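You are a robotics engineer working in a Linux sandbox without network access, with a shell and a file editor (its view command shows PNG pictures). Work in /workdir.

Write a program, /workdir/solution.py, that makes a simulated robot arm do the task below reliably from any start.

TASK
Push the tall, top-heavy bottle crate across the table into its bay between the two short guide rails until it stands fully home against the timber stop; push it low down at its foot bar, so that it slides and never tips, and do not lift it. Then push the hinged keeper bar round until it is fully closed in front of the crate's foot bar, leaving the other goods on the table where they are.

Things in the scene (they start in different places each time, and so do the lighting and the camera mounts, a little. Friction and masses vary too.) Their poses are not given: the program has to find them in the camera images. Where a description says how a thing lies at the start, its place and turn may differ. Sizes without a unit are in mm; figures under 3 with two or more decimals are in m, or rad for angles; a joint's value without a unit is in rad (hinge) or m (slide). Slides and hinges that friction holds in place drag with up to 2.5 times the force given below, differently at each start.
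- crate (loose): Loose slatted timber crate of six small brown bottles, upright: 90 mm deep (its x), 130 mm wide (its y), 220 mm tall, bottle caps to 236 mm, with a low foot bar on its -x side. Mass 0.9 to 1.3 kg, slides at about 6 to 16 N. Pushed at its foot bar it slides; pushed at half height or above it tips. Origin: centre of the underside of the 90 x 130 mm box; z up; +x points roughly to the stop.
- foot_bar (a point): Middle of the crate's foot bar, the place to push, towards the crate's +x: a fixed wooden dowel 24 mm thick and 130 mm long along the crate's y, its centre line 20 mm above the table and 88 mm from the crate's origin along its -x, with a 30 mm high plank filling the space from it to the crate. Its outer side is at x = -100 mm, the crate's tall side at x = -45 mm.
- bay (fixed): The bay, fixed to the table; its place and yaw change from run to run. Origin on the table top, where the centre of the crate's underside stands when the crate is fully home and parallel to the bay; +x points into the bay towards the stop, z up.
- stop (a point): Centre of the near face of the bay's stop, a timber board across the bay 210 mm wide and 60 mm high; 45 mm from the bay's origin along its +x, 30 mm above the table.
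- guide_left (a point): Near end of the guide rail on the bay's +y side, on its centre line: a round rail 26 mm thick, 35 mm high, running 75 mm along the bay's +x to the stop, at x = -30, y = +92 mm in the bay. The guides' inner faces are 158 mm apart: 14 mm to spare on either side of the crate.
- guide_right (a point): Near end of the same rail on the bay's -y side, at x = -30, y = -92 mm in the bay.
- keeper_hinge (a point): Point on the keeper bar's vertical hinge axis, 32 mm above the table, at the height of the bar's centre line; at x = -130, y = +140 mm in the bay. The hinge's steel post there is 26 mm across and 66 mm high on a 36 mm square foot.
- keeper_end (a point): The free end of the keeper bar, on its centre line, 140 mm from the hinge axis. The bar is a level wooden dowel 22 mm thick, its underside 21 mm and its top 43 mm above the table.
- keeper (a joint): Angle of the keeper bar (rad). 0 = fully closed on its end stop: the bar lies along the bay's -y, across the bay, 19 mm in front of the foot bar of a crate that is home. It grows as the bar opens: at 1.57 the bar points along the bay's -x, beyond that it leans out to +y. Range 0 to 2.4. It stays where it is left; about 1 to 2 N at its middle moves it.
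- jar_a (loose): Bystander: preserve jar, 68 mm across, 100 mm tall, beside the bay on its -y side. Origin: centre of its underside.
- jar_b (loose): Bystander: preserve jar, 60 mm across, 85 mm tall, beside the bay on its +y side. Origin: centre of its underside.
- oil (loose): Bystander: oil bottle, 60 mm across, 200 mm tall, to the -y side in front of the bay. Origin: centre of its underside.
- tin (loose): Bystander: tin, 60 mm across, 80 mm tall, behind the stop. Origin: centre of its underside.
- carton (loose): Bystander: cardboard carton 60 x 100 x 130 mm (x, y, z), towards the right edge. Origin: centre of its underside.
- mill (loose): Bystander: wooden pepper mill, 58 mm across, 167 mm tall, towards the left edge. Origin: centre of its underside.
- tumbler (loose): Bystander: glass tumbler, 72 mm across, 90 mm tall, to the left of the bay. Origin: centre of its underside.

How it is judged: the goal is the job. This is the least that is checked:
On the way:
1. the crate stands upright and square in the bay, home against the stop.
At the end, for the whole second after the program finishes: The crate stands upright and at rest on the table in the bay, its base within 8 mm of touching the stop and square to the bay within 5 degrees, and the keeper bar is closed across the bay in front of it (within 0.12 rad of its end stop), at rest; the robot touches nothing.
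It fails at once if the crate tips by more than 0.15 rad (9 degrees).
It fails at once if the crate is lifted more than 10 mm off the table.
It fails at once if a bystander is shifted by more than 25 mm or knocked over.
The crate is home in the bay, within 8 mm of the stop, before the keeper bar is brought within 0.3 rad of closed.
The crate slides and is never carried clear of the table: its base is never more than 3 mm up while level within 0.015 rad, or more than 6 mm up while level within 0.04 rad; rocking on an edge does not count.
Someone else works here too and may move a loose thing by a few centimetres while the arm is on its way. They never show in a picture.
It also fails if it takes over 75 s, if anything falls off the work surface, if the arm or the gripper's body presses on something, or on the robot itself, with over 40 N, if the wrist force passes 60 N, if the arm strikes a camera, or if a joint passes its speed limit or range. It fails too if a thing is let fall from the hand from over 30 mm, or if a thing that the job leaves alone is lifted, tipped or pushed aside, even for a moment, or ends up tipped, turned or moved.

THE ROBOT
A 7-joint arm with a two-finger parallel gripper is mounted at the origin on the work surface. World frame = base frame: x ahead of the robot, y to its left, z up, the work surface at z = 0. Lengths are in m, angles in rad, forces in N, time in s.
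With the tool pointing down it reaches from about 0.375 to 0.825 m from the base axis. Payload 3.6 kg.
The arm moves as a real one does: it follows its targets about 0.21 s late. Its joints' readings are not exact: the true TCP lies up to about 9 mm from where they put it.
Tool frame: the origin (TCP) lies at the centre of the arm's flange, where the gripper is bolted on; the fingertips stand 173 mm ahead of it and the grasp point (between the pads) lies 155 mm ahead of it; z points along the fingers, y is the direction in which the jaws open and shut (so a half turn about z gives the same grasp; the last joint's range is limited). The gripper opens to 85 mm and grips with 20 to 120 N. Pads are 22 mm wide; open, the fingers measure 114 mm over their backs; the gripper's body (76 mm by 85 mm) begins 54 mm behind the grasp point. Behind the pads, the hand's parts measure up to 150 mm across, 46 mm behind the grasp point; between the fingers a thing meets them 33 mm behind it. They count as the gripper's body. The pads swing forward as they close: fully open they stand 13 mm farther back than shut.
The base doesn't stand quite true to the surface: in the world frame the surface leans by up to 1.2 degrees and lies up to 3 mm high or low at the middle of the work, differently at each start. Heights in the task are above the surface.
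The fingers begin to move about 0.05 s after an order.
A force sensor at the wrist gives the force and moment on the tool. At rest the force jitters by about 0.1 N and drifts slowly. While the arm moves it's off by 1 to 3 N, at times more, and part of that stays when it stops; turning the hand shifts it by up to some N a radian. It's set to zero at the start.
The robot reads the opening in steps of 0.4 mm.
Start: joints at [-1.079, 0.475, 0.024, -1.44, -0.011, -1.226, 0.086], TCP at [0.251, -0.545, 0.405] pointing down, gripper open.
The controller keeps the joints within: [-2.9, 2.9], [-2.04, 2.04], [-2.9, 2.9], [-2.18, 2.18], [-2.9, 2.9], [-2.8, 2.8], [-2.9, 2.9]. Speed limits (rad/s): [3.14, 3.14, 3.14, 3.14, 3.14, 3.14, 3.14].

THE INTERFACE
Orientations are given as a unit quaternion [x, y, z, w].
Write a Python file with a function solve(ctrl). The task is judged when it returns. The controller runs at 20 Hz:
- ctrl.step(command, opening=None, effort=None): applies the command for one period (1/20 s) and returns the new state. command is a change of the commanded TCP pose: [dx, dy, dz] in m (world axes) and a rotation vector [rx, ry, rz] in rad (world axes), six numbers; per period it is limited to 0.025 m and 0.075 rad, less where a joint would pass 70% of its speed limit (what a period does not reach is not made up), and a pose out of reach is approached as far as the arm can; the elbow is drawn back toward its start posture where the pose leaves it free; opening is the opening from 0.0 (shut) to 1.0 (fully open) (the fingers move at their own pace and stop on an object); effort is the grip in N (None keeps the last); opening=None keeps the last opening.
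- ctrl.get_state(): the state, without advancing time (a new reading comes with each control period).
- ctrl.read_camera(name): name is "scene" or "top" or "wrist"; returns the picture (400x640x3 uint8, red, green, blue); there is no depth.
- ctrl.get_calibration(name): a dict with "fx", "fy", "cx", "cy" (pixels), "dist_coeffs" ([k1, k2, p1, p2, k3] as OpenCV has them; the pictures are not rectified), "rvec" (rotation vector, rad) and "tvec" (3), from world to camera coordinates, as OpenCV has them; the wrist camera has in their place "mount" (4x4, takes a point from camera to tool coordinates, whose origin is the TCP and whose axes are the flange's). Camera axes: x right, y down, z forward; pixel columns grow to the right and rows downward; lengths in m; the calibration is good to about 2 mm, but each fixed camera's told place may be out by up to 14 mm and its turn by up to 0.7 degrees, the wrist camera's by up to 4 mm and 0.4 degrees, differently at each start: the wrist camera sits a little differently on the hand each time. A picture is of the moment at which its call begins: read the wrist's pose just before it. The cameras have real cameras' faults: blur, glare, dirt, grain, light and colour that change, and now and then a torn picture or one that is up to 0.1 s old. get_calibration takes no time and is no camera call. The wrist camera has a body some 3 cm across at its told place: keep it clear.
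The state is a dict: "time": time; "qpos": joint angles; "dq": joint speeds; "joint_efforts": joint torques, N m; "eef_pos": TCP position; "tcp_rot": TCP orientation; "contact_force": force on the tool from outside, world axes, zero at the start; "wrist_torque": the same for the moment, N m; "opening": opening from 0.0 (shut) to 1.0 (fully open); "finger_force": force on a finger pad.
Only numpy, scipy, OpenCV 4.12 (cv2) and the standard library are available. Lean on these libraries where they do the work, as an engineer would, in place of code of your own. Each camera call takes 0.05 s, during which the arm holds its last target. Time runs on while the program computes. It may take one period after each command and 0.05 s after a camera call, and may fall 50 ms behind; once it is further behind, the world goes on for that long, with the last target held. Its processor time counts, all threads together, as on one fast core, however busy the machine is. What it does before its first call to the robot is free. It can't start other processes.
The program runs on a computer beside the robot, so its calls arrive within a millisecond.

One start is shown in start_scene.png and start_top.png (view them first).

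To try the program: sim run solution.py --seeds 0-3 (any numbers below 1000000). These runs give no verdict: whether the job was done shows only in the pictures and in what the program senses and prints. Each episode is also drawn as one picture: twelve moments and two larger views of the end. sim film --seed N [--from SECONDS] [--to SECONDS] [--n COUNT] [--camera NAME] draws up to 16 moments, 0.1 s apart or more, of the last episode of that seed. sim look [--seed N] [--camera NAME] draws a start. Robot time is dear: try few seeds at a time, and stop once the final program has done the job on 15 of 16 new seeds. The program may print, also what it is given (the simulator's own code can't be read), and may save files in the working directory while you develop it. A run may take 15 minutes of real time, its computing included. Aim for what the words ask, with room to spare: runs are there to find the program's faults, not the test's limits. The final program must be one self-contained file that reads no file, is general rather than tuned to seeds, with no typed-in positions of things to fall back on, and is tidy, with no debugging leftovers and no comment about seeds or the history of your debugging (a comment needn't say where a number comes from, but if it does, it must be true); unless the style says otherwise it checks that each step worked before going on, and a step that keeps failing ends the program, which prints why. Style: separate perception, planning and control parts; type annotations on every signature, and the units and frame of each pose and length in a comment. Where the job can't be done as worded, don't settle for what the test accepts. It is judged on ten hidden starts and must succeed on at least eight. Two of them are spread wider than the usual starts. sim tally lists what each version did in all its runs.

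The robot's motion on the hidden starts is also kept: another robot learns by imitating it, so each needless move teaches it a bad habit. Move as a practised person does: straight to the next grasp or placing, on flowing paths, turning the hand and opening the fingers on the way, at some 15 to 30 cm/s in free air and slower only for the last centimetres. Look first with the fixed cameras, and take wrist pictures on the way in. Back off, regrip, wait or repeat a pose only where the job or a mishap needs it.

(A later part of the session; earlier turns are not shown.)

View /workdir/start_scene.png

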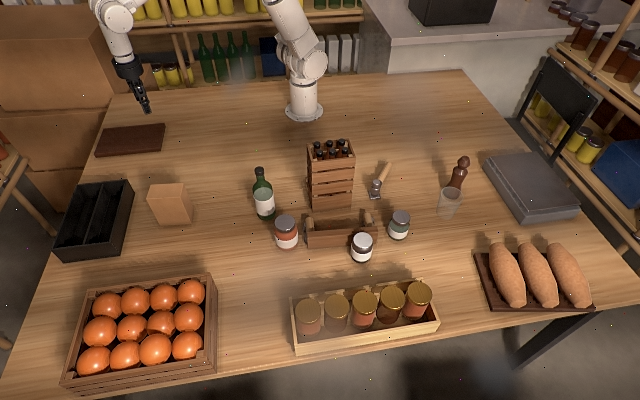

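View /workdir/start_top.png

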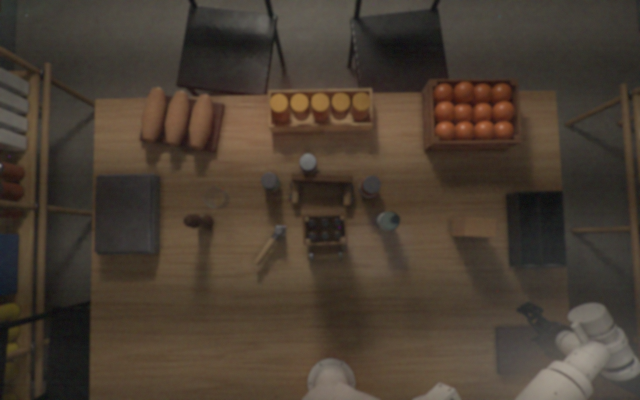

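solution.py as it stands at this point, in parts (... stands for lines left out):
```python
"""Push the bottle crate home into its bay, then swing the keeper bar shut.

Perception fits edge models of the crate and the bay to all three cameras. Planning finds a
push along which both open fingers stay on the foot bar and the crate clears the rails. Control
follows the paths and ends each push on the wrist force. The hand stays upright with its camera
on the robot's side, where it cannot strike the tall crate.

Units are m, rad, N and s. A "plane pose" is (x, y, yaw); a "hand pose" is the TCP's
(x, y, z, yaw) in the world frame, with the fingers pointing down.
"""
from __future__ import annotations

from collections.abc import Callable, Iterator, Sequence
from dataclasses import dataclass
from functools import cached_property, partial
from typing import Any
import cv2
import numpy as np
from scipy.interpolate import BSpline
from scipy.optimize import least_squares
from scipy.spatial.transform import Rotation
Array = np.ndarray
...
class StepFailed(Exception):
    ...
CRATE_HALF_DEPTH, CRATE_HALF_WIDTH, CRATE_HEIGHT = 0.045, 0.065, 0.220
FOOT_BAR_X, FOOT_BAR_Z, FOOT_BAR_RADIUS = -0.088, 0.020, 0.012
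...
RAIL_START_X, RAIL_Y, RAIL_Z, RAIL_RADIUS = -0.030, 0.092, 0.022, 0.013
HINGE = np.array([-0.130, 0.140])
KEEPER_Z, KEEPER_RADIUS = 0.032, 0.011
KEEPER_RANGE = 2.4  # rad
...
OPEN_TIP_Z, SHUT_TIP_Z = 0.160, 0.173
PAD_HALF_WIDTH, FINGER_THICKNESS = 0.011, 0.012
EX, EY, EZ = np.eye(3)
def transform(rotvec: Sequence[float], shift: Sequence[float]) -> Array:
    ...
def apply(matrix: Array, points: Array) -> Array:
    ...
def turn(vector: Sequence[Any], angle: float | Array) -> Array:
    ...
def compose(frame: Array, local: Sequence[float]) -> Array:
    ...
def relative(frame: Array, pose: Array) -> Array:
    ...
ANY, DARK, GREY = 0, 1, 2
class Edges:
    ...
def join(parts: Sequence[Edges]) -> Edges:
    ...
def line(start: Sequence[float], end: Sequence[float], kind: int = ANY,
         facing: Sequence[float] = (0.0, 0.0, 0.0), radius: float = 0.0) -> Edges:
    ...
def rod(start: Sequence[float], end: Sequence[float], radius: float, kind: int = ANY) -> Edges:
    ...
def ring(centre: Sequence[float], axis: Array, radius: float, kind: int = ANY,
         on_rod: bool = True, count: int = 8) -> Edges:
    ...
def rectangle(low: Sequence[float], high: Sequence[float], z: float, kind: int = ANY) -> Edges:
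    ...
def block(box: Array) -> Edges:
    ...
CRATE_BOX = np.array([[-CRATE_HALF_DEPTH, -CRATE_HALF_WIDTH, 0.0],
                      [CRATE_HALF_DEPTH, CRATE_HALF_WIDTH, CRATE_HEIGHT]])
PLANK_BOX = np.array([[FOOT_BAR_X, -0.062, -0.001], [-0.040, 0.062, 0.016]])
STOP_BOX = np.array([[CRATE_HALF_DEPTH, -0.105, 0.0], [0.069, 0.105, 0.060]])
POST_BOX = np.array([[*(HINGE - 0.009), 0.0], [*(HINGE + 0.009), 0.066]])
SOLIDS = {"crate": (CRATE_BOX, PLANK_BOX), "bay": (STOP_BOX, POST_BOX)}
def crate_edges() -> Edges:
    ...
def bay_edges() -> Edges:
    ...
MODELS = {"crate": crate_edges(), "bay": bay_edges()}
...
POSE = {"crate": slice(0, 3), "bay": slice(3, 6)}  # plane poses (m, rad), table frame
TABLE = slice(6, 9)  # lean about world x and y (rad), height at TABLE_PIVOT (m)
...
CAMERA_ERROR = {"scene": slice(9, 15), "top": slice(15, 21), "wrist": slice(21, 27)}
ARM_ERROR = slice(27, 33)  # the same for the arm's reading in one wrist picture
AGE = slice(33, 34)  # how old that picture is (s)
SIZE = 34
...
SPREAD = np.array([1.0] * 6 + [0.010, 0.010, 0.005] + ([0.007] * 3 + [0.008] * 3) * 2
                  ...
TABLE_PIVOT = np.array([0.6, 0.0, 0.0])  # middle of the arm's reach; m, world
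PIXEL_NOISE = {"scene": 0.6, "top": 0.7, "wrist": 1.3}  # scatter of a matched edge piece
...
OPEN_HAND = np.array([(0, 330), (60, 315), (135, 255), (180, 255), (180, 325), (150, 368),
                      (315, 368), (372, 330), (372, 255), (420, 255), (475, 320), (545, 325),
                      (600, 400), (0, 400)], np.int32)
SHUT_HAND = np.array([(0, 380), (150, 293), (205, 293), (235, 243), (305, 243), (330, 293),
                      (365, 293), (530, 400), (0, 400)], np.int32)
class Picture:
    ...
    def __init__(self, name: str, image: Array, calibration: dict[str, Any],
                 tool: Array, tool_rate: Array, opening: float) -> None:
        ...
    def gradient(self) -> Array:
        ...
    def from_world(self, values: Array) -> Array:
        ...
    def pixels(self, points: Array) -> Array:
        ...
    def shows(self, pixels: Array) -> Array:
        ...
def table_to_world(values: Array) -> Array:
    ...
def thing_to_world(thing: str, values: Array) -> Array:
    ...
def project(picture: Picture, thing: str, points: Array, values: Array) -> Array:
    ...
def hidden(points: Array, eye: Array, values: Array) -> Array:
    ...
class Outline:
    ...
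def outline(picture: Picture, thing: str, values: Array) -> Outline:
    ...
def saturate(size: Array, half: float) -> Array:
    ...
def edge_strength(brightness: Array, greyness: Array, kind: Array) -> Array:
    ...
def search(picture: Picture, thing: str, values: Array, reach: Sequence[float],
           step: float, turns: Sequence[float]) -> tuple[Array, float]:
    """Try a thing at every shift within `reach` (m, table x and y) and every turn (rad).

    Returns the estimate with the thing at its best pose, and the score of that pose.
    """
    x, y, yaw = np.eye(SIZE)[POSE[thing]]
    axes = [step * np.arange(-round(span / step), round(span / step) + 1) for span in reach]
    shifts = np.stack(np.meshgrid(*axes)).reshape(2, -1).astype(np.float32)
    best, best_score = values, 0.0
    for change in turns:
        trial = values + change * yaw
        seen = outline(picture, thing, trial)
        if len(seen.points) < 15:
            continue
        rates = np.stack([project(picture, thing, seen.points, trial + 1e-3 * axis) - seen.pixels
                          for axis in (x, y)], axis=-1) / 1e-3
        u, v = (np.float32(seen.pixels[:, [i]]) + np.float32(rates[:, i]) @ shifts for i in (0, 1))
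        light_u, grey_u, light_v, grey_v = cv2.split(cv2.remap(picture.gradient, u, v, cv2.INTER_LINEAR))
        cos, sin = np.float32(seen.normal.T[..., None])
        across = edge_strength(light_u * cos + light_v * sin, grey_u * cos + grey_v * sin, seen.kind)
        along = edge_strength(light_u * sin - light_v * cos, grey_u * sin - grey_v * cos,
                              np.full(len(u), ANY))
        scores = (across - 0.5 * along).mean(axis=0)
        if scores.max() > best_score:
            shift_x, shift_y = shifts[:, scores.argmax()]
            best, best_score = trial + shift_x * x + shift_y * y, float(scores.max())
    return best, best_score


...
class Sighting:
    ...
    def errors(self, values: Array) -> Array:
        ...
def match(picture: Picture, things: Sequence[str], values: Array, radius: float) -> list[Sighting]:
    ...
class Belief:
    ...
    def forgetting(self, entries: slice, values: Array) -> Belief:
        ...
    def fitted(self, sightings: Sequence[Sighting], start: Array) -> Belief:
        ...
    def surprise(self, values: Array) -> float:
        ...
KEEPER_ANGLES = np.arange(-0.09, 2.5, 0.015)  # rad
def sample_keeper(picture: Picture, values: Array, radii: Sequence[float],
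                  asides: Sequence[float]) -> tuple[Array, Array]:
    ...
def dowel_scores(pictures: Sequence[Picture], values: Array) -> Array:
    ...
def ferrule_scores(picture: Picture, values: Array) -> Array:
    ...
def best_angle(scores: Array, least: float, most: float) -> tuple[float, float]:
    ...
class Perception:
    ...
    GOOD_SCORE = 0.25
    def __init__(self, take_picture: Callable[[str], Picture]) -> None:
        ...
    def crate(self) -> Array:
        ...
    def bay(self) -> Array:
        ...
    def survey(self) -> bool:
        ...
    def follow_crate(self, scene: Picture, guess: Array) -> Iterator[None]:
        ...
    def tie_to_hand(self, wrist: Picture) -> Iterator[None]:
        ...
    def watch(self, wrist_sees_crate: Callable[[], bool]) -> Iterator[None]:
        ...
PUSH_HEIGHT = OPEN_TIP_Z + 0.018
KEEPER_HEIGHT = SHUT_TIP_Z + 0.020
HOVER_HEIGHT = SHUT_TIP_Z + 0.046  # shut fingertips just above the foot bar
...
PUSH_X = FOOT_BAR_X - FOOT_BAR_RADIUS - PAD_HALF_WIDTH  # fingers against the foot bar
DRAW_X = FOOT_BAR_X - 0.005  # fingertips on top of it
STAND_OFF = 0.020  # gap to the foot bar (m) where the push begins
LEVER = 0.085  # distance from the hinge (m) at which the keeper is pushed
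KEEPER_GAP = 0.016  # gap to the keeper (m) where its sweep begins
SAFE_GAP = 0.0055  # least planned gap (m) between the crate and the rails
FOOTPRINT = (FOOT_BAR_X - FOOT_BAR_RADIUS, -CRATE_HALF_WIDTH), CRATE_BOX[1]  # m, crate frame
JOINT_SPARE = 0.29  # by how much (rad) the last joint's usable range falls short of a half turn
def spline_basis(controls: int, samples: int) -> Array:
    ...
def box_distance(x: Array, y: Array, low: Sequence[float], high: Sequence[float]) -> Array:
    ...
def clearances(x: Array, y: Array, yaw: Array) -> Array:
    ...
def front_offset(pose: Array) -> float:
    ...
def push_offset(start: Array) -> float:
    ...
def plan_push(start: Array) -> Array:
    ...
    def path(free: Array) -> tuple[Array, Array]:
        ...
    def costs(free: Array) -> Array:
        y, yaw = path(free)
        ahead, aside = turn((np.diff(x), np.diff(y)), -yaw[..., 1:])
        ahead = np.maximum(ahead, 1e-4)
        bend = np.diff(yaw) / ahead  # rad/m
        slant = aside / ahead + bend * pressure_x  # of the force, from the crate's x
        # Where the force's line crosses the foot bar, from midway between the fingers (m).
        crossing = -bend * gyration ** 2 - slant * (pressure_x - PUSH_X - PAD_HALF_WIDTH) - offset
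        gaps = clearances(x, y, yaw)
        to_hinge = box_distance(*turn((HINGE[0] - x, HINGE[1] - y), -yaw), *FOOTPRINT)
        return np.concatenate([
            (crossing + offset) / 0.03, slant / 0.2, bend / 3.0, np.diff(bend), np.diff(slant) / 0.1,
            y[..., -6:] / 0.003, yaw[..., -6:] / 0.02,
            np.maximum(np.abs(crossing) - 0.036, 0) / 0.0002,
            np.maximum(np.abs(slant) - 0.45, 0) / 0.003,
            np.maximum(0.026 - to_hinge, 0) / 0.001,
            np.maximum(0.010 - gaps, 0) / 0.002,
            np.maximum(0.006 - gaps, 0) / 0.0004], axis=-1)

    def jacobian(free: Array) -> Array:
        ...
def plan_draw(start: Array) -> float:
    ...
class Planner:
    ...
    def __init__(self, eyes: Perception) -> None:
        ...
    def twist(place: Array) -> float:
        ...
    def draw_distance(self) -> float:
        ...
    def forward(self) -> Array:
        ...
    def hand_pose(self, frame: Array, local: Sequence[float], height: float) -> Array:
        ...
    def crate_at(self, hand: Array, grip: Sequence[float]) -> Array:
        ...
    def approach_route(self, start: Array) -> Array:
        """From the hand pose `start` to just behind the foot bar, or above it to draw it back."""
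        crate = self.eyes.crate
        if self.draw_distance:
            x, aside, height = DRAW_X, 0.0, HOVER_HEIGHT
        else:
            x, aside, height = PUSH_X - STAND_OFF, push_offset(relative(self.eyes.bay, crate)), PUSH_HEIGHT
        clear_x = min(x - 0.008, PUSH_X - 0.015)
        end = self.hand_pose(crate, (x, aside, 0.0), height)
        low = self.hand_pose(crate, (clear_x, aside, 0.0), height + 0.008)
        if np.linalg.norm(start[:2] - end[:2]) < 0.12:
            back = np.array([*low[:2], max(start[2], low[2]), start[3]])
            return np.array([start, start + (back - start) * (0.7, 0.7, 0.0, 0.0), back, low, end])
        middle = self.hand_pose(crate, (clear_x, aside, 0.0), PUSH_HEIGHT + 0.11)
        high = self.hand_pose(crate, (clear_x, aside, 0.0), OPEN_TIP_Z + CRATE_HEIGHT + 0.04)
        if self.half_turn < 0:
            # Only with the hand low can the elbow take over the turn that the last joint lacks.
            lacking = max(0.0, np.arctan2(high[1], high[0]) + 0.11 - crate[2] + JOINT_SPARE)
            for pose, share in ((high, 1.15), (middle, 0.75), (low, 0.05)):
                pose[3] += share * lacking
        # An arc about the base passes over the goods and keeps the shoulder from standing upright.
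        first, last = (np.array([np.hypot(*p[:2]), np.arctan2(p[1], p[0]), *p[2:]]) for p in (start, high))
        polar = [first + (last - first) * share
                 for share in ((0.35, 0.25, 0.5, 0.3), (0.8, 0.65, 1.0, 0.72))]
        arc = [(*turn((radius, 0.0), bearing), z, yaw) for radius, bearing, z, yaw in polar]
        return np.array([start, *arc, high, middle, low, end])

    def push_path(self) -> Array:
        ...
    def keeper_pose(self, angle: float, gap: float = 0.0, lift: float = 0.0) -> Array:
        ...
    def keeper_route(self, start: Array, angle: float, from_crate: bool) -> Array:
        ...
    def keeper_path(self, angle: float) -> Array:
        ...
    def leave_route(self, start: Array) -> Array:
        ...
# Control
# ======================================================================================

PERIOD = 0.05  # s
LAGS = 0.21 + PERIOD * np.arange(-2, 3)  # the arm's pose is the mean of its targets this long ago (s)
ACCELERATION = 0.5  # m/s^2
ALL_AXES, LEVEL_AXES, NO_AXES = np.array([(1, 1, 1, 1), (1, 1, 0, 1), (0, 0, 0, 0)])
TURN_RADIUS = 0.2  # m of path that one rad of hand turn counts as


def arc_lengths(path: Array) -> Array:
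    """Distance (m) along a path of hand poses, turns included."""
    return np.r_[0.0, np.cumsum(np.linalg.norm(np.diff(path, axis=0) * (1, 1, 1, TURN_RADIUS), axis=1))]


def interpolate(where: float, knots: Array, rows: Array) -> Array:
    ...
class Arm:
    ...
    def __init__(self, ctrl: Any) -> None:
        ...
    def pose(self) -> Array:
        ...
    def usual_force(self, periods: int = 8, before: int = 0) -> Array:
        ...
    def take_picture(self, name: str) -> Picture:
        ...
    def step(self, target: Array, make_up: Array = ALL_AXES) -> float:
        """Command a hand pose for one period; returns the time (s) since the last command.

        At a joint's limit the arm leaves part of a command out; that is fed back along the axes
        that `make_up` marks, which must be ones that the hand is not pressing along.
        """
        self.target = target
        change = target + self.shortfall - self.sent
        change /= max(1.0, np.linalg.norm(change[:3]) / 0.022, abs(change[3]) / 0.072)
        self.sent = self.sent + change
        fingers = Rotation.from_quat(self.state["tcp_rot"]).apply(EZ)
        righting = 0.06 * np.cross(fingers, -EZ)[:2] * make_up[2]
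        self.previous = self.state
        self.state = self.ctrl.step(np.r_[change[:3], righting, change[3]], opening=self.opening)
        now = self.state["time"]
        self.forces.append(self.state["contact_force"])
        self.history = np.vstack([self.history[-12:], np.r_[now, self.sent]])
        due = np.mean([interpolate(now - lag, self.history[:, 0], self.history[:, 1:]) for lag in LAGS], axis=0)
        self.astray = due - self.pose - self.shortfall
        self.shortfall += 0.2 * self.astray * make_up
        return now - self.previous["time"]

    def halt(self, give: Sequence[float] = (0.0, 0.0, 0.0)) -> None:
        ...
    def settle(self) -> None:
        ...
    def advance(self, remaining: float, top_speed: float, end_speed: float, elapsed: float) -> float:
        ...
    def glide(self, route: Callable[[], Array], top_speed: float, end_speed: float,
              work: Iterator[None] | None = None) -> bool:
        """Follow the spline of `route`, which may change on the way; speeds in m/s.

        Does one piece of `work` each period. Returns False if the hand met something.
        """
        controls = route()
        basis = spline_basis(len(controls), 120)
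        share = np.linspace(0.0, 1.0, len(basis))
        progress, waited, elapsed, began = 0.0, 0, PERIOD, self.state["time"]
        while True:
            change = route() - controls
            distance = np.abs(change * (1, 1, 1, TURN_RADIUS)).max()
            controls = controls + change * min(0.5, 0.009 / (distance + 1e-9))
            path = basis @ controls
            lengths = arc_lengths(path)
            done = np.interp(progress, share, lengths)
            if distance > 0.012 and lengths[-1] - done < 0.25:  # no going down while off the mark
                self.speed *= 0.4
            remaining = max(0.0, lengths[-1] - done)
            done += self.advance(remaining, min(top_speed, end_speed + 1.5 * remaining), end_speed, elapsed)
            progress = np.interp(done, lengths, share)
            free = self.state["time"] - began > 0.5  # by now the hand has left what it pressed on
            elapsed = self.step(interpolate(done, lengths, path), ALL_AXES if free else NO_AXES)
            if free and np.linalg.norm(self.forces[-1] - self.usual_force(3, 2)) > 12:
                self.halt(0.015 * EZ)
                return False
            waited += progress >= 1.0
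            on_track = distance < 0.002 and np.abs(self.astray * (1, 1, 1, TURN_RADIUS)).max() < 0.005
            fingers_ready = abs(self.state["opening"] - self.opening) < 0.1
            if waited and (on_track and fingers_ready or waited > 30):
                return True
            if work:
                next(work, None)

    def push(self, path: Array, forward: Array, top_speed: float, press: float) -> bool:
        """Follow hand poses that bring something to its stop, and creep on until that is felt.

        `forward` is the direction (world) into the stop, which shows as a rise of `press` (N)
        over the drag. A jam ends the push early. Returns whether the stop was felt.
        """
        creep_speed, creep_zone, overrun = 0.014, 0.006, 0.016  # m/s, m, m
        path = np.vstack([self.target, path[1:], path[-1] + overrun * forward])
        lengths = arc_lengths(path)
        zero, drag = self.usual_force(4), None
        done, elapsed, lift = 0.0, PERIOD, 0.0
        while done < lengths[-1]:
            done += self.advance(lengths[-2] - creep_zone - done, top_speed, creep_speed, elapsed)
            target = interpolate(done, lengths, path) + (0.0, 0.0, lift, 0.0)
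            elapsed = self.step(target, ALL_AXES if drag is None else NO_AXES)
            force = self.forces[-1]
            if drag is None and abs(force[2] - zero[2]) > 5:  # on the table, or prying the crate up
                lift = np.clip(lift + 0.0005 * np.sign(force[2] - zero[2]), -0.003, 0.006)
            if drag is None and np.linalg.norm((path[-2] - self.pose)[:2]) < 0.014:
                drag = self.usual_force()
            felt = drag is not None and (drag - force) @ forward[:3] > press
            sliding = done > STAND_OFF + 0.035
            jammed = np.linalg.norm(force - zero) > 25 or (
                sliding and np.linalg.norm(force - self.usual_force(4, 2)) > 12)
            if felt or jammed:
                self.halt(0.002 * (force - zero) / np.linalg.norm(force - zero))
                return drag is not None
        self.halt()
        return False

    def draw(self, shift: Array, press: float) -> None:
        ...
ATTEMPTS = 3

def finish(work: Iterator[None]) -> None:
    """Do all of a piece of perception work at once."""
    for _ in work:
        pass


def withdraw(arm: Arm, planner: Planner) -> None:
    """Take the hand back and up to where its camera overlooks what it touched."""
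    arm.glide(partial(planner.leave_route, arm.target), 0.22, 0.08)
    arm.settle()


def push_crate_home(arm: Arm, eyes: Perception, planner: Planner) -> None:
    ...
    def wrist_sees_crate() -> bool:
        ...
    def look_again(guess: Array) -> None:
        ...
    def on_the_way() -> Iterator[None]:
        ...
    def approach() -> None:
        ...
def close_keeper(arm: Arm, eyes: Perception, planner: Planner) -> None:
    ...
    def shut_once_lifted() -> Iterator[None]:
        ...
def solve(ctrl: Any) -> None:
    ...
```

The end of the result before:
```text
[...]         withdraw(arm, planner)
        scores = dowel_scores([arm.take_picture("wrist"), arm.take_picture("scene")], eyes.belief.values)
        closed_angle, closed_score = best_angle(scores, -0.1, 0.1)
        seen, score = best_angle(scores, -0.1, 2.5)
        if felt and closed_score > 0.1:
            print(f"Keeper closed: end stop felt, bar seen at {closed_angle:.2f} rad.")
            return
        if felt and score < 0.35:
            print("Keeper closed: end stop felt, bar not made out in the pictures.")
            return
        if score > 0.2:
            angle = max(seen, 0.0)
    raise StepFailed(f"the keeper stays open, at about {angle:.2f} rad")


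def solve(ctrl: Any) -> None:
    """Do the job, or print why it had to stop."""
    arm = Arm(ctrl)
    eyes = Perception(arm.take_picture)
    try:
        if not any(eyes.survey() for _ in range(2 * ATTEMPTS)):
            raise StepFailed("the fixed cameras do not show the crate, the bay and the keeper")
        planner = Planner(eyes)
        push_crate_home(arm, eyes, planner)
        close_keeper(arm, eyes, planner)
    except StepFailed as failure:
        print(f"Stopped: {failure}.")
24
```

```bash
cd /workdir; export OPENBLAS_NUM_THREADS=1; cat > e9.py <<'E'
exec(open('ed.py').read())
i=s.index("def withdraw(")
s=s[:i]+'''class Job:
    """The steps of the job, each checked before the next begins."""

    def __init__(self, ctrl: Any) -> None:
        self.arm = Arm(ctrl)
        self.eyes = Perception(self.arm.take_picture)
        if not any(self.eyes.survey() for _ in range(2 * ATTEMPTS)):
            raise StepFailed("the fixed cameras do not show the crate and the bay")
        self.planner = Planner(self.eyes)

    def wrist_sees_crate(self) -> bool:
        """Whether the hand is near enough, and turned far enough, for a useful wrist picture."""
        hand = self.arm.pose
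        ahead, aside, yaw = relative(self.planner.crate_at(hand, (0.0, 0.0)), self.eyes.crate)
        high = hand[2] > PUSH_HEIGHT + 0.02
        return ahead < 0.22 and abs(aside) < 0.12 and abs(yaw) < 1.0 and high

    def look_again(self, guess: Array) -> None:
        """Find the crate near a plane pose (m, rad, table frame) in a new scene picture."""
        finish(self.eyes.follow_crate(self.arm.take_picture("scene"), guess))

    def on_the_way(self) -> Iterator[None]:
        """Watch the crate; shut the fingers, once lifted, only if it has to be drawn back."""
        for _ in self.eyes.watch(self.wrist_sees_crate):
            lifted = self.arm.pose[2] > PUSH_HEIGHT + 0.012
            self.arm.opening = 0.0 if self.planner.draw_distance and lifted else 1.0
            yield

    def shut_once_lifted(self) -> Iterator[None]:
        """Shut the fingers as soon as their tips, which swing forward, will clear the table."""
        while self.arm.pose[2] < self.planner.keeper_pose(0.0)[2]:
            yield
        self.arm.opening = 0.0

    def withdraw(self) -> None:
        """Take the hand back and up to where its camera overlooks what it touched."""
        self.arm.glide(partial(self.planner.leave_route, self.arm.target), 0.22, 0.08)
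        self.arm.settle()

    def approach_crate(self) -> None:
        """Bring the hand to the foot bar, its place confirmed by the wrist camera."""
        arm, eyes = self.arm, self.eyes
        for _ in range(ATTEMPTS):
            route = partial(self.planner.approach_route, arm.target)
            arrived = arm.glide(route, 0.30, 0.04, self.on_the_way())
            aimed_at = eyes.crate
            if not (arrived and eyes.crate_in_view):
                self.look_again(eyes.crate)
            if not eyes.tied:
                self.withdraw()
                finish(eyes.tie_to_hand(arm.take_picture("wrist")))
            elif arrived and np.allclose(aimed_at, eyes.crate):
                return
        raise StepFailed("the hand cannot find its way to the foot bar")

    def push_crate_home(self) -> None:
        """Push the crate in until it stands at the stop, drawing it back first if it must be."""
        arm, eyes, planner = self.arm, self.eyes, self.planner
        for _ in range(ATTEMPTS):
            planner.may_draw = True
            self.approach_crate()
            if planner.draw_distance:
                arm.draw(-(planner.draw_distance + 0.004) * planner.forward, press=14.0)
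                self.look_again(planner.crate_at(arm.pose, (DRAW_X, 0.0)))
                planner.may_draw = False
                self.approach_crate()
            aside = push_offset(relative(eyes.bay, eyes.crate))
            felt = arm.push(planner.push_path(), planner.forward, 0.06, press=8.0)
            self.look_again(planner.crate_at(arm.pose, (PUSH_X, aside)))
            x, _, yaw = relative(eyes.bay, eyes.crate)
            seen = (f"seen {max(0.0, -1000 * x):.0f} mm short and {np.degrees(yaw):.1f} deg askew"
                    if eyes.crate_in_view else "not made out in the picture")
            if felt and (not eyes.crate_in_view or (x > -0.005 and abs(yaw) < 0.08)):
                print(f"Crate home: stop felt, {seen}.")
                return
            print(f"Crate not home yet: {seen}.")
        raise StepFailed(f"the crate does not go home: {seen}")

    def close_keeper(self) -> None:
        """Hop over the keeper, shutting the fingers on the way, and sweep it on to its end stop."""
        arm, planner, angle = self.arm, self.planner, self.eyes.keeper
        for attempt in range(ATTEMPTS):
            route = partial(planner.keeper_route, arm.target, angle, from_crate=attempt == 0)
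            if not arm.glide(route, 0.26, 0.05, self.shut_once_lifted()):
                print("The hand met something on its way behind the keeper.")
                angle = min(angle + 0.3, KEEPER_RANGE)
                continue
            felt = arm.push(planner.keeper_path(angle), planner.forward, 0.15, press=5.5)
            self.withdraw()
            pictures = [arm.take_picture("wrist"), arm.take_picture("scene")]
            scores = dowel_scores(pictures, self.eyes.belief.values)
            closed_angle, closed_score = best_angle(scores, -0.1, 0.1)
            seen_angle, score = best_angle(scores, -0.1, 2.5)
            if felt and closed_score > 0.1:
                print(f"Keeper closed: end stop felt, bar seen at {closed_angle:.2f} rad.")
                return
            if felt and score < 0.35:
                print("Keeper closed: end stop felt, bar not made out in the pictures.")
                return
            if score > 0.2:
                angle = max(seen_angle, 0.0)
            print(f"Keeper not closed yet: at about {angle:.2f} rad.")
        raise StepFailed("the keeper does not close")


def solve(ctrl: Any) -> None:
    """Do the job, or print why it had to stop."""
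    try:
        job = Job(ctrl)
        job.push_crate_home()
        job.close_keeper()
    except StepFailed as failure:
        print(f"Stopped: {failure}.")
'''
rep("force - zero) > 25","force - zero) > 30")
rep("        light_u, grey_u, light_v, grey_v = cv2.split(cv2.remap(picture.gradient, u, v, cv2.INTER_LINEAR))","        slopes = cv2.remap(picture.gradient, u, v, cv2.INTER_LINEAR)\n        light_u, grey_u, light_v, grey_v = cv2.split(slopes)")
rep("            x, aside, height = PUSH_X - STAND_OFF, push_offset(relative(self.eyes.bay, crate)), PUSH_HEIGHT","            x, height = PUSH_X - STAND_OFF, PUSH_HEIGHT\n            aside = push_offset(relative(self.eyes.bay, crate))")
rep("        due = np.mean([interpolate(now - lag, self.history[:, 0], self.history[:, 1:]) for lag in LAGS], axis=0)","        times, targets = self.history[:, 0], self.history[:, 1:]\n        due = np.mean([interpolate(now - lag, times, targets) for lag in LAGS], axis=0)")
rep("""            if distance > 0.012 and lengths[-1] - done < 0.25:  # no going down while off the mark
                self.speed *= 0.4
            remaining = max(0.0, lengths[-1] - done)
            done += self.advance(remaining, min(top_speed, end_speed + 1.5 * remaining), end_speed, elapsed)
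""","""            remaining = max(0.0, lengths[-1] - done)
            if distance > 0.012 and remaining < 0.25:  # no going down while off the mark
                self.speed *= 0.4
            speed = min(top_speed, end_speed + 1.5 * remaining)
            done += self.advance(remaining, speed, end_speed, elapsed)
""")
rep("    return np.r_[0.0, np.cumsum(np.linalg.norm(np.diff(path, axis=0) * (1, 1, 1, TURN_RADIUS), axis=1))]","    return np.r_[0.0, np.cumsum(np.linalg.norm(np.diff(path, axis=0) * AS_LENGTH, axis=1))]")
rep("TURN_RADIUS = 0.2  # m of path that one rad of hand turn counts as","AS_LENGTH = np.array([1.0, 1.0, 1.0, 0.2])  # m of path per unit of each entry of a hand pose")
s=s.replace("(1, 1, 1, TURN_RADIUS)","AS_LENGTH")
rep("        first, last = (np.array([np.hypot(*p[:2]), np.arctan2(p[1], p[0]), *p[2:]]) for p in (start, high))","        first, last = (np.array([np.hypot(*p[:2]), np.arctan2(p[1], p[0]), *p[2:]])\n                       for p in (start, high))")
rep("""        return np.concatenate([
            (crossing + offset) / 0.03, slant / 0.2, bend / 3.0, np.diff(bend), np.diff(slant) / 0.1,
            y[..., -6:] / 0.003, yaw[..., -6:] / 0.02,
            np.maximum(np.abs(crossing) - 0.036, 0) / 0.0002,
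            np.maximum(np.abs(slant) - 0.45, 0) / 0.003,
            np.maximum(0.026 - to_hinge, 0) / 0.001,
            np.maximum(0.010 - gaps, 0) / 0.002,
""","""        return np.concatenate([
            (crossing + offset) / 0.03, slant / 0.2, bend / 3.0,  # steer little
            np.diff(bend), np.diff(slant) / 0.1,  # and smoothly
            y[..., -6:] / 0.003, yaw[..., -6:] / 0.02,  # arrive centred and square
            np.maximum(np.abs(crossing) - 0.036, 0) / 0.0002,  # both fingers keep touching
            np.maximum(np.abs(slant) - 0.45, 0) / 0.003,  # and do not slip
            np.maximum(0.026 - to_hinge, 0) / 0.001,  # clear of the post
            np.maximum(0.010 - gaps, 0) / 0.002,  # and of the rails, the more so the nearer
""")
rep("""Control
follows the paths and ends each push on the wrist force. The hand stays upright with its camera
on the robot's side, where it cannot strike the tall crate.
""","""A crate
that stands too close to the rails for that is first drawn back a little by its foot bar. Control
follows the paths and ends each push on the wrist force. The hand stays upright with its camera
on the robot's side, where it cannot strike the tall crate.
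""")
rep('''(x, y, z, yaw) in the world frame, with the fingers pointing down.''','''(x, y, z, yaw) in the world frame, with the fingers pointing down. The "table frame" is the world
frame tilted and lifted on to the table's surface.''')
s=re.sub(r"\n{4,}","\n\n\n",s).rstrip()+"\n"
open('solution.py','w').write(s)
E
python3 e9.py; grep -n "DEV\|LOG\|seed" solution.py; awk 'length>105{print FNR": "$0}' solution.py; sed -n 1,26p solution.py; wc -l solution.py; sim run solution.py --seeds 100-103
```

```text
"""Push the bottle crate home into its bay, then swing the keeper bar shut.

Perception fits edge models of the crate and the bay to all three cameras. Planning finds a
push along which both open fingers stay on the foot bar and the crate clears the rails. A crate
that stands too close to the rails for that is first drawn back a little by its foot bar. Control
follows the paths and ends each push on the wrist force. The hand stays upright with its camera
on the robot's side, where it cannot strike the tall crate.

Units are m, rad, N and s. A "plane pose" is (x, y, yaw); a "hand pose" is the TCP's
(x, y, z, yaw) in the world frame, with the fingers pointing down. The "table frame" is the world
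frame tilted and lifted on to the table's surface.
"""
from __future__ import annotations

from collections.abc import Callable, Iterator, Sequence
from dataclasses import dataclass
from functools import cached_property, partial
from typing import Any

import cv2
import numpy as np
from scipy.interpolate import BSpline
from scipy.optimize import least_squares
from scipy.spatial.transform import Rotation

Array = np.ndarray
1175 solution.py
seed 100: ran (14.34 s, 0.19 s of it while the program computed)
  peaks (forces smoothed over 0.04 s; joint_speed as a share of its limit): {'wrist_N': 15.16, 'joint_speed': 0.53}
  printed:
    Crate home: stop felt, seen 0 mm short and -0.0 deg askew.
    Keeper closed: end stop felt, bar seen at -0.06 rad.
seed 101: ran (14.48 s, 0.18 s of it while the program computed)
  peaks (forces smoothed over 0.04 s; joint_speed as a share of its limit): {'wrist_N': 16.73, 'joint_speed': 0.53}
  printed:
    Crate home: stop felt, seen 1 mm short and 0.6 deg askew.
    Keeper closed: end stop felt, bar seen at -0.01 rad.
seed 102: ran (14.61 s, 0.21 s of it while the program computed)
  peaks (forces smoothed over 0.04 s; joint_speed as a share of its limit): {'wrist_N': 15.04, 'joint_speed': 0.48}
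  printed:
    Crate home: stop felt, seen 2 mm short and 0.9 deg askew.
    Keeper closed: end stop felt, bar seen at -0.03 rad.
seed 103: ran (14.05 s, 0.2 s of it while the program computed)
  peaks (forces smoothed over 0.04 s; joint_speed as a share of its limit): {'wrist_N': 15.2, 'joint_speed': 0.51}
  printed:
    Crate home: stop felt, seen 2 mm short and -0.3 deg askew.
    Keeper closed: end stop felt, bar seen at 0.05 rad.
seed 100 drawn, picture: /workdir/pics/film_45_100.png
seed 101 drawn, picture: /workdir/pics/film_45_101.png
seed 102 drawn, picture: /workdir/pics/film_45_102.png
seed 103 drawn, picture: /workdir/pics/film_45_103.png
4 run
```

```bash
cd /workdir; sim run solution.py --seeds 104-109 | grep -v drawn; cat > sheet.py <<'E'
import cv2,glob,sys,numpy as np
T=[]
for s in range(int(sys.argv[1]),int(sys.argv[2])+1):
    im=cv2.imread(sorted(glob.glob(f'pics/film_*_{s}.png'))[-1])
    t=np.hstack([cv2.resize(im[675:1125,0:600],(400,300)),cv2.resize(im[810:990,790:1030],(400,300),interpolation=cv2.INTER_CUBIC)])
    cv2.putText(t,str(s),(5,22),0,.8,(0,255,255),2);T.append(t)
cv2.imwrite('a.png',np.vstack([np.hstack(T[j:j+2]) for j in range(0,len(T),2)]))
E
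python3 sheet.py 100 109
```

View /workdir/a.png

```text
seed 104: ran (15.21 s, 0.31 s of it while the program computed)
  peaks (forces smoothed over 0.04 s; joint_speed as a share of its limit): {'wrist_N': 17.05, 'joint_speed': 0.29}
  printed:
    Crate home: stop felt, seen 0 mm short and -0.2 deg askew.
    Keeper closed: end stop felt, bar seen at 0.00 rad.
seed 105: ran (15.29 s, 0.24 s of it while the program computed)
  peaks (forces smoothed over 0.04 s; joint_speed as a share of its limit): {'wrist_N': 15.7, 'joint_speed': 0.51}
  printed:
    Crate home: stop felt, seen 1 mm short and 0.7 deg askew.
    Keeper closed: end stop felt, bar seen at -0.03 rad.
seed 106: ran (17.42 s, 0.28 s of it while the program computed)
  peaks (forces smoothed over 0.04 s; joint_speed as a share of its limit): {'wrist_N': 26.53, 'joint_speed': 0.52}
  printed:
    Crate home: stop felt, seen 1 mm short and 0.2 deg askew.
    Keeper closed: end stop felt, bar seen at -0.01 rad.
seed 107: ran (14.37 s, 0.23 s of it while the program computed)
  peaks (forces smoothed over 0.04 s; joint_speed as a share of its limit): {'wrist_N': 15.3, 'joint_speed': 0.52}
  printed:
    Crate home: stop felt, seen 0 mm short and -0.1 deg askew.
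    Keeper closed: end stop felt, bar seen at -0.09 rad.
seed 108: ran (14.89 s, 0.39 s of it while the program computed)
  peaks (forces smoothed over 0.04 s; joint_speed as a share of its limit): {'wrist_N': 18.51, 'joint_speed': 0.52}
  printed:
    Crate home: stop felt, seen 2 mm short and 0.5 deg askew.
    Keeper closed: end stop felt, bar seen at -0.01 rad.
seed 109: ran (14.6 s, 0.2 s of it while the program computed)
  peaks (forces smoothed over 0.04 s; joint_speed as a share of its limit): {'wrist_N': 17.58, 'joint_speed': 0.57}
  printed:
    Crate home: stop felt, seen 1 mm short and 0.9 deg askew.
    Keeper closed: end stop felt, bar seen at 0.01 rad.
6 run
```

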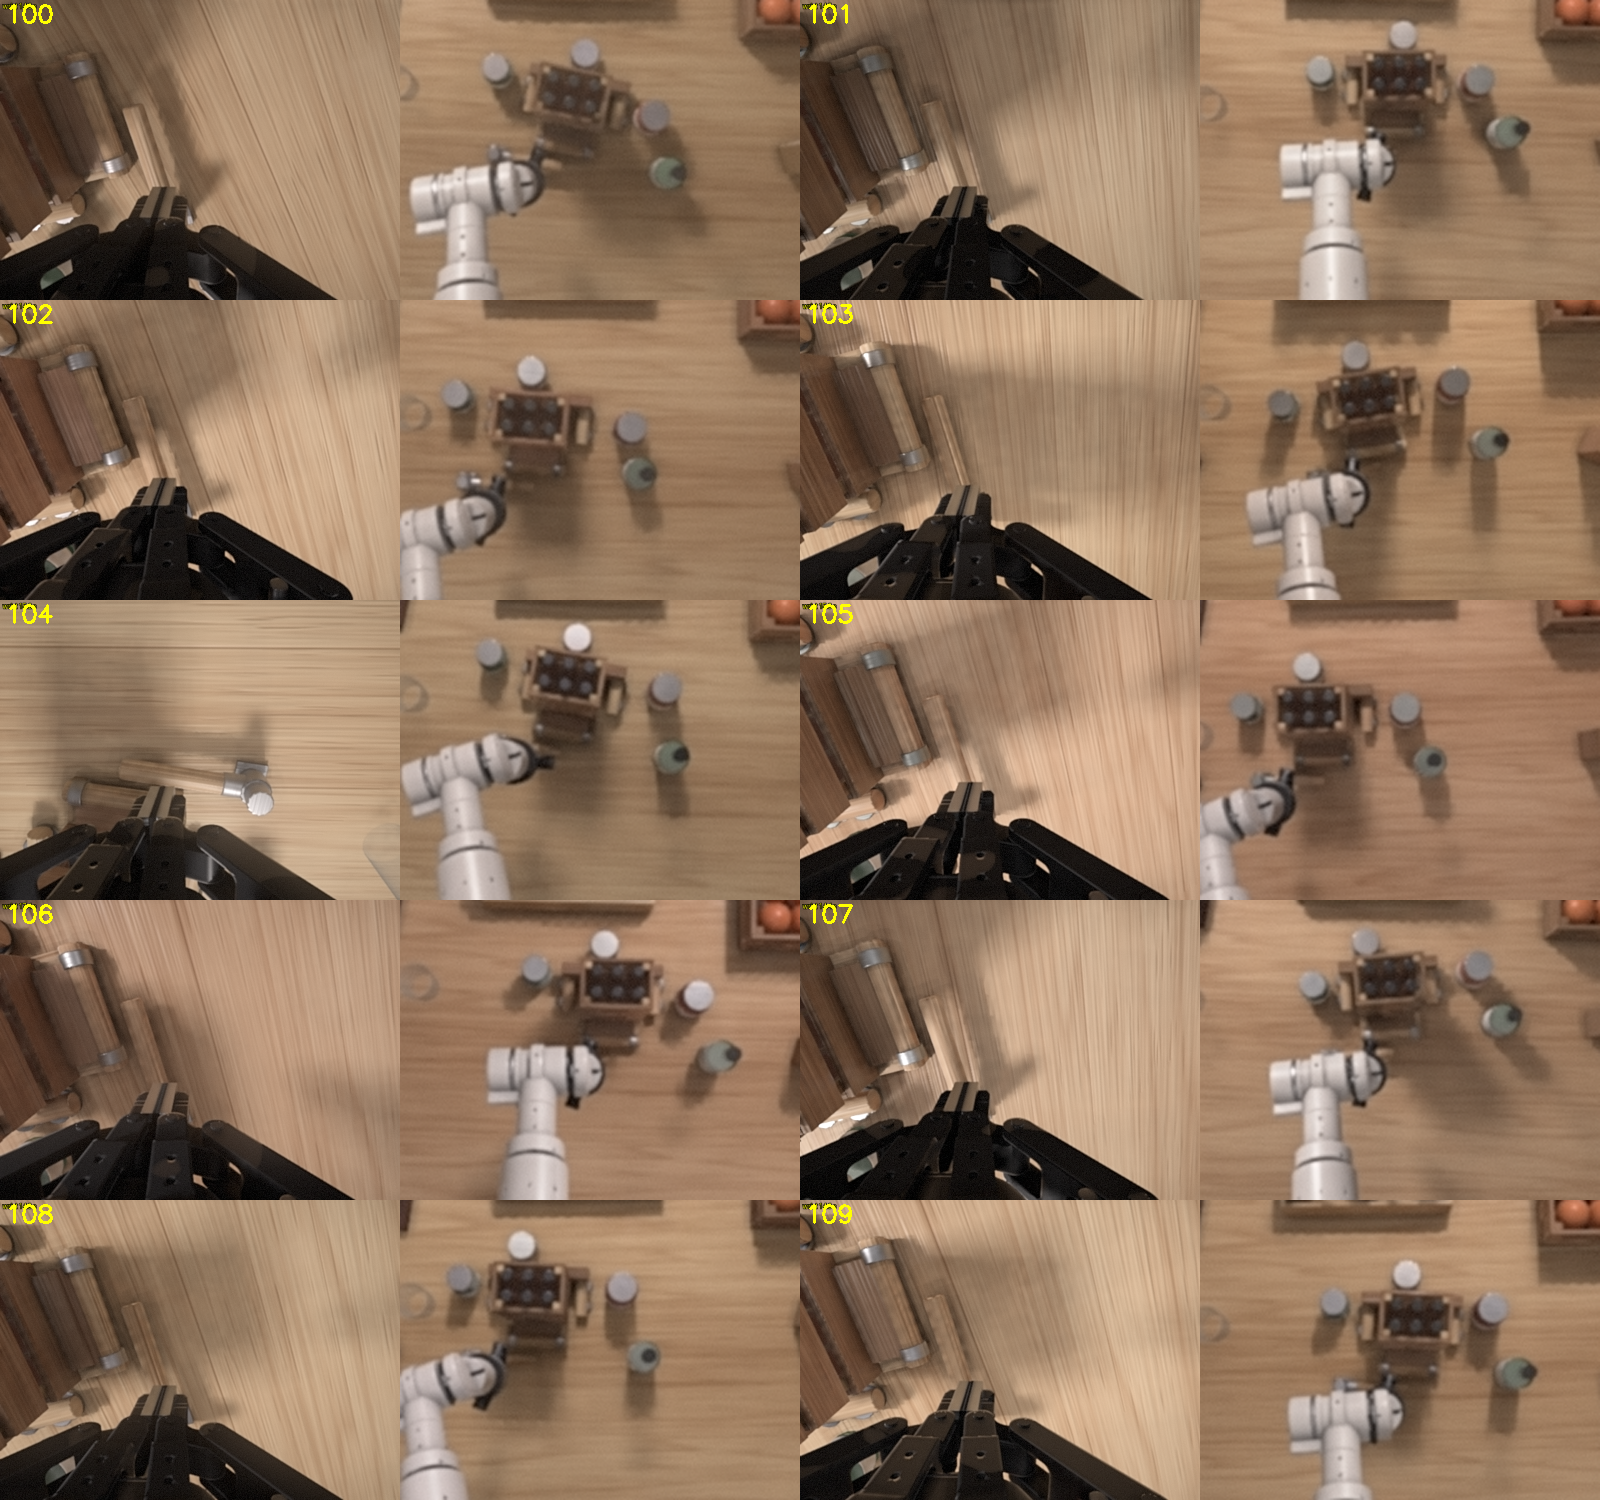

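```bash
cd /workdir; sim run solution.py --seeds 110-115 | grep -v drawn; python3 sheet.py 110 115; sim tally | tail -3; sim film --seed 106 --from 3.5 --to 11 --n 16 --camera wrist; cp $(ls -t pics/part_*106.png | head -1) b.png
```

View /workdir/a.png

View /workdir/b.png

```text
seed 110: ran (14.47 s, 0.23 s of it while the program computed)
  peaks (forces smoothed over 0.04 s; joint_speed as a share of its limit): {'wrist_N': 16.6, 'joint_speed': 0.54}
  printed:
    Crate home: stop felt, seen 0 mm short and -0.3 deg askew.
    Keeper closed: end stop felt, bar seen at -0.04 rad.
seed 111: ran (14.25 s, 0.3 s of it while the program computed)
  peaks (forces smoothed over 0.04 s; joint_speed as a share of its limit): {'wrist_N': 15.71, 'joint_speed': 0.52}
  printed:
    Crate home: stop felt, seen 1 mm short and 0.5 deg askew.
    Keeper closed: end stop felt, bar seen at -0.03 rad.
seed 112: ran (15.94 s, 0.24 s of it while the program computed)
  peaks (forces smoothed over 0.04 s; joint_speed as a share of its limit): {'wrist_N': 15.23, 'joint_speed': 0.4}
  printed:
    Crate home: stop felt, seen 0 mm short and -0.9 deg askew.
    Keeper closed: end stop felt, bar seen at 0.03 rad.
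seed 113: ran (15.08 s, 0.18 s of it while the program computed)
  peaks (forces smoothed over 0.04 s; joint_speed as a share of its limit): {'wrist_N': 15.79, 'joint_speed': 0.53}
  printed:
    Crate home: stop felt, seen 1 mm short and -0.8 deg askew.
    Keeper closed: end stop felt, bar seen at -0.03 rad.
seed 114: ran (14.33 s, 0.13 s of it while the program computed)
  peaks (forces smoothed over 0.04 s; joint_speed as a share of its limit): {'wrist_N': 15.84, 'joint_speed': 0.53}
  printed:
    Crate home: stop felt, seen 1 mm short and -0.0 deg askew.
    Keeper closed: end stop felt, bar seen at 0.00 rad.
seed 115: ran (14.83 s, 0.18 s of it while the program computed)
  peaks (forces smoothed over 0.04 s; joint_speed as a share of its limit): {'wrist_N': 14.83, 'joint_speed': 0.52}
  printed:
    Crate home: stop felt, seen 0 mm short and 0.1 deg askew.
    Keeper closed: end stop felt, bar seen at -0.01 rad.
6 run
version 14, solution.py: 1 runs, on seeds 9; peak wrist force 22 N, highest fall 0 mm, largest shift of a thing to be left alone 0 mm
version 15, solution.py: 4 runs, on seeds 1,3,8,11; peak wrist force 16 N, highest fall 0 mm, largest shift of a thing to be left alone 0 mm
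version 16, solution.py as it stands: 16 runs, on seeds 100-115; peak wrist force 26 N, highest fall 0 mm, largest shift of a thing to be left alone 0 mm
picture: /workdir/pics/part_1_106.png
```

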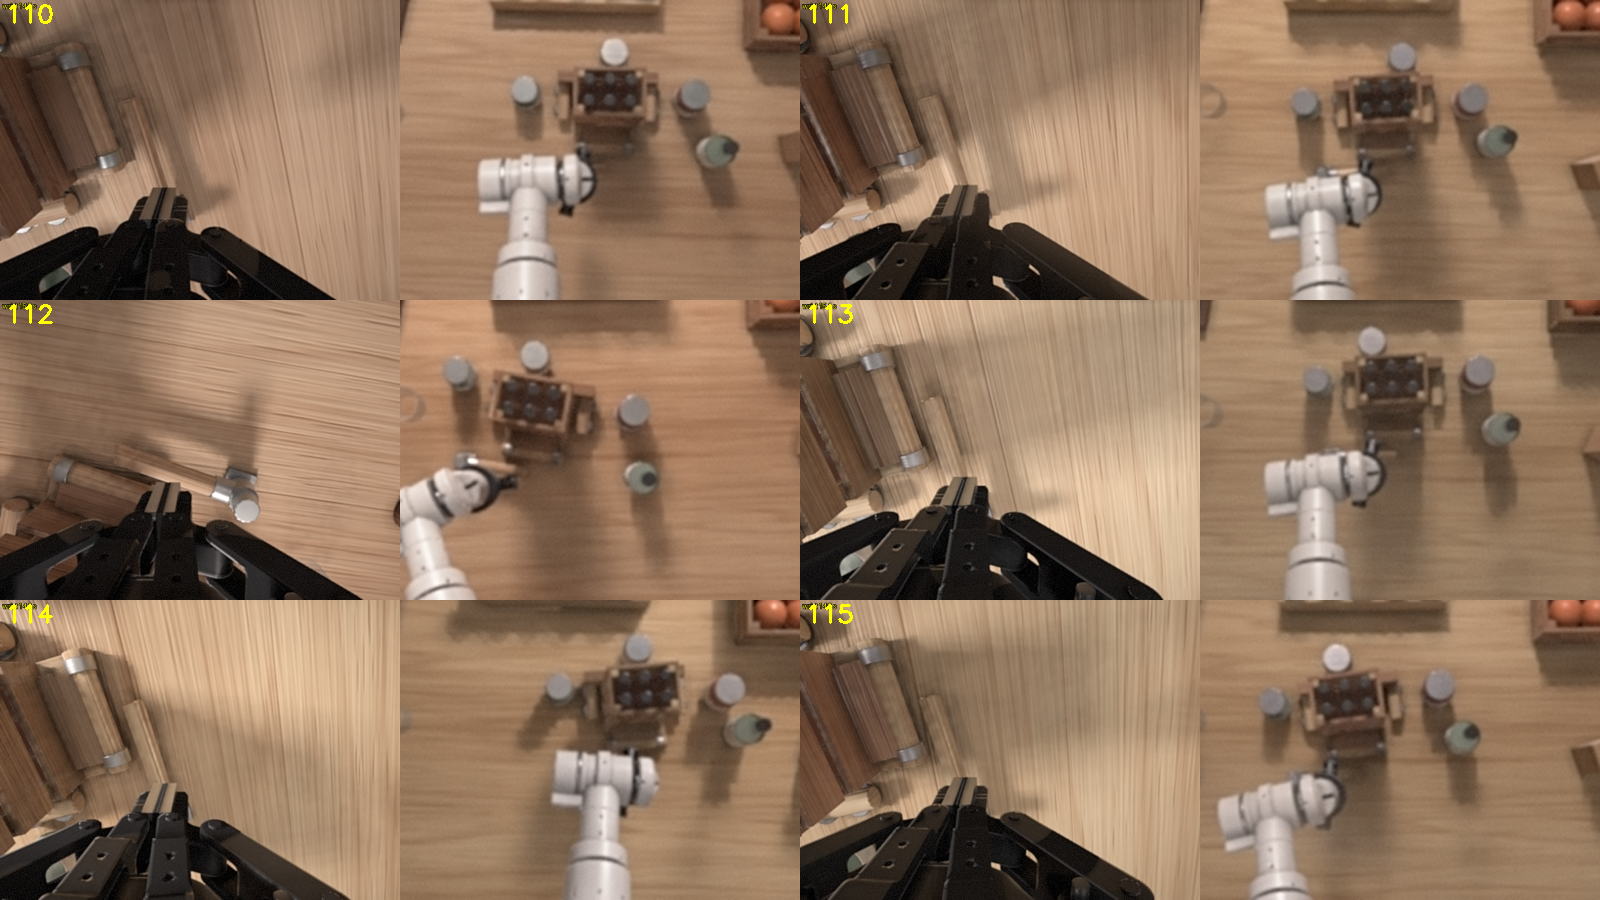

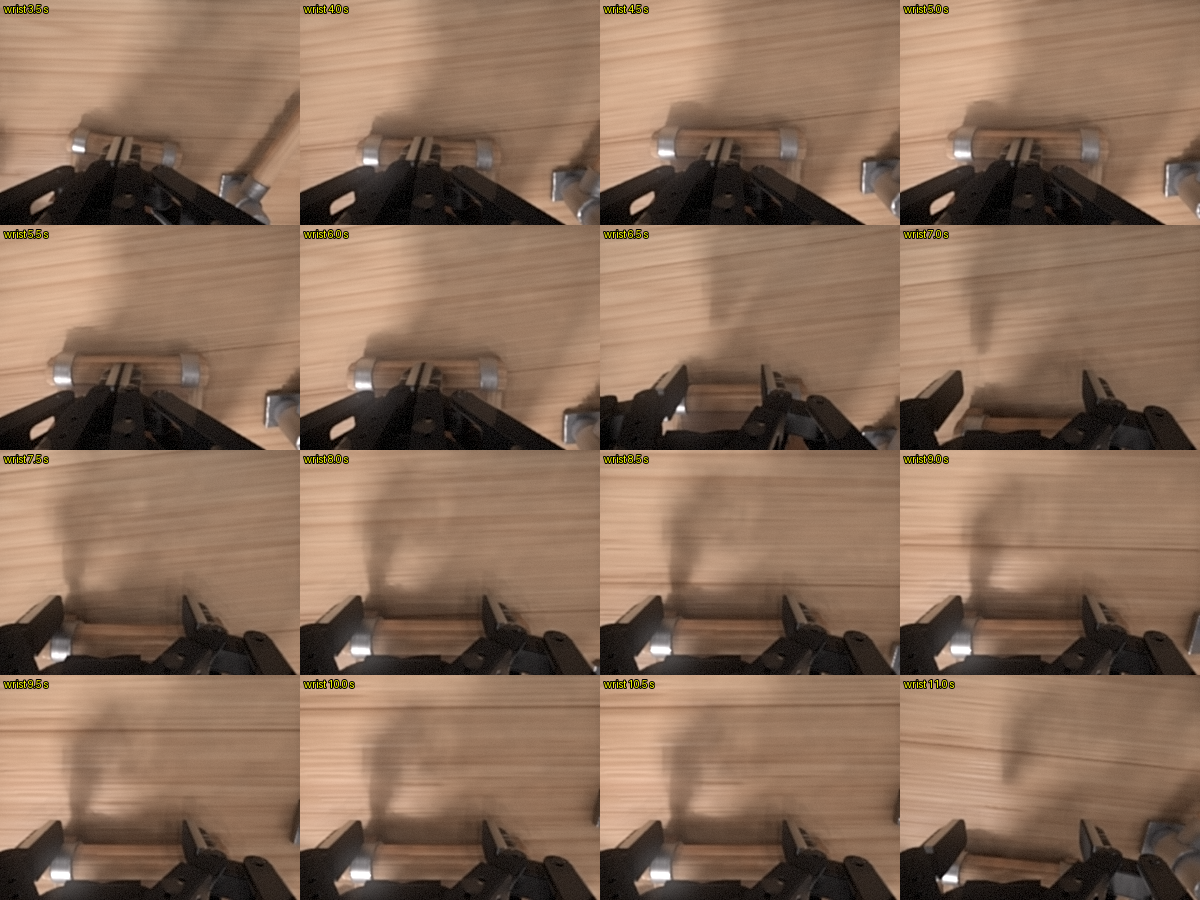

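```bash
cd /workdir && python3 -c "import ast;ast.parse(open('solution.py').read());print('parses')" && wc -l solution.py && grep -n -i -E "seed|debug|imwrite|open\(" solution.py; sim tally | tail -40
```

```text
parses
1175 solution.py
versions 1-4: 19 runs
version 5, solution.py: 1 runs, on seeds 0; peak wrist force 14 N, highest fall 0 mm, largest shift of a thing to be left alone 0 mm
version 6, solution.py: 4 runs, on seeds 3,9,12,15; peak wrist force 34 N, highest fall 0 mm, largest shift of a thing to be left alone 0 mm
version 7, solution.py: 2 runs, on seeds 9,12; peak wrist force 44 N, highest fall 0 mm, largest shift of a thing to be left alone 0 mm
version 8, t.py: 1 runs, on seeds 6; peak wrist force 46 N, highest fall 0 mm, largest shift of a thing to be left alone 0 mm
version 9, solution.py: 4 runs, on seeds 2,5-6,9; peak wrist force 22 N, highest fall 0 mm, largest shift of a thing to be left alone 0 mm
version 10, t.py: 2 runs, on seeds 7,10; peak wrist force 52 N, highest fall 0 mm, largest shift of a thing to be left alone 0 mm
version 11, t2.py: 1 runs, on seeds 0; peak wrist force 31 N, highest fall 0 mm, largest shift of a thing to be left alone 0 mm
version 12, t.py: 1 runs, on seeds 10; peak wrist force 17 N, highest fall 0 mm, largest shift of a thing to be left alone 0 mm
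version 13, t2.py: 1 runs, on seeds 0; peak wrist force 63 N, highest fall 0 mm, largest shift of a thing to be left alone 0 mm
version 14, solution.py: 1 runs, on seeds 9; peak wrist force 22 N, highest fall 0 mm, largest shift of a thing to be left alone 0 mm
version 15, solution.py: 4 runs, on seeds 1,3,8,11; peak wrist force 16 N, highest fall 0 mm, largest shift of a thing to be left alone 0 mm
version 16, solution.py as it stands: 16 runs, on seeds 100-115; peak wrist force 26 N, highest fall 0 mm, largest shift of a thing to be left alone 0 mm
```

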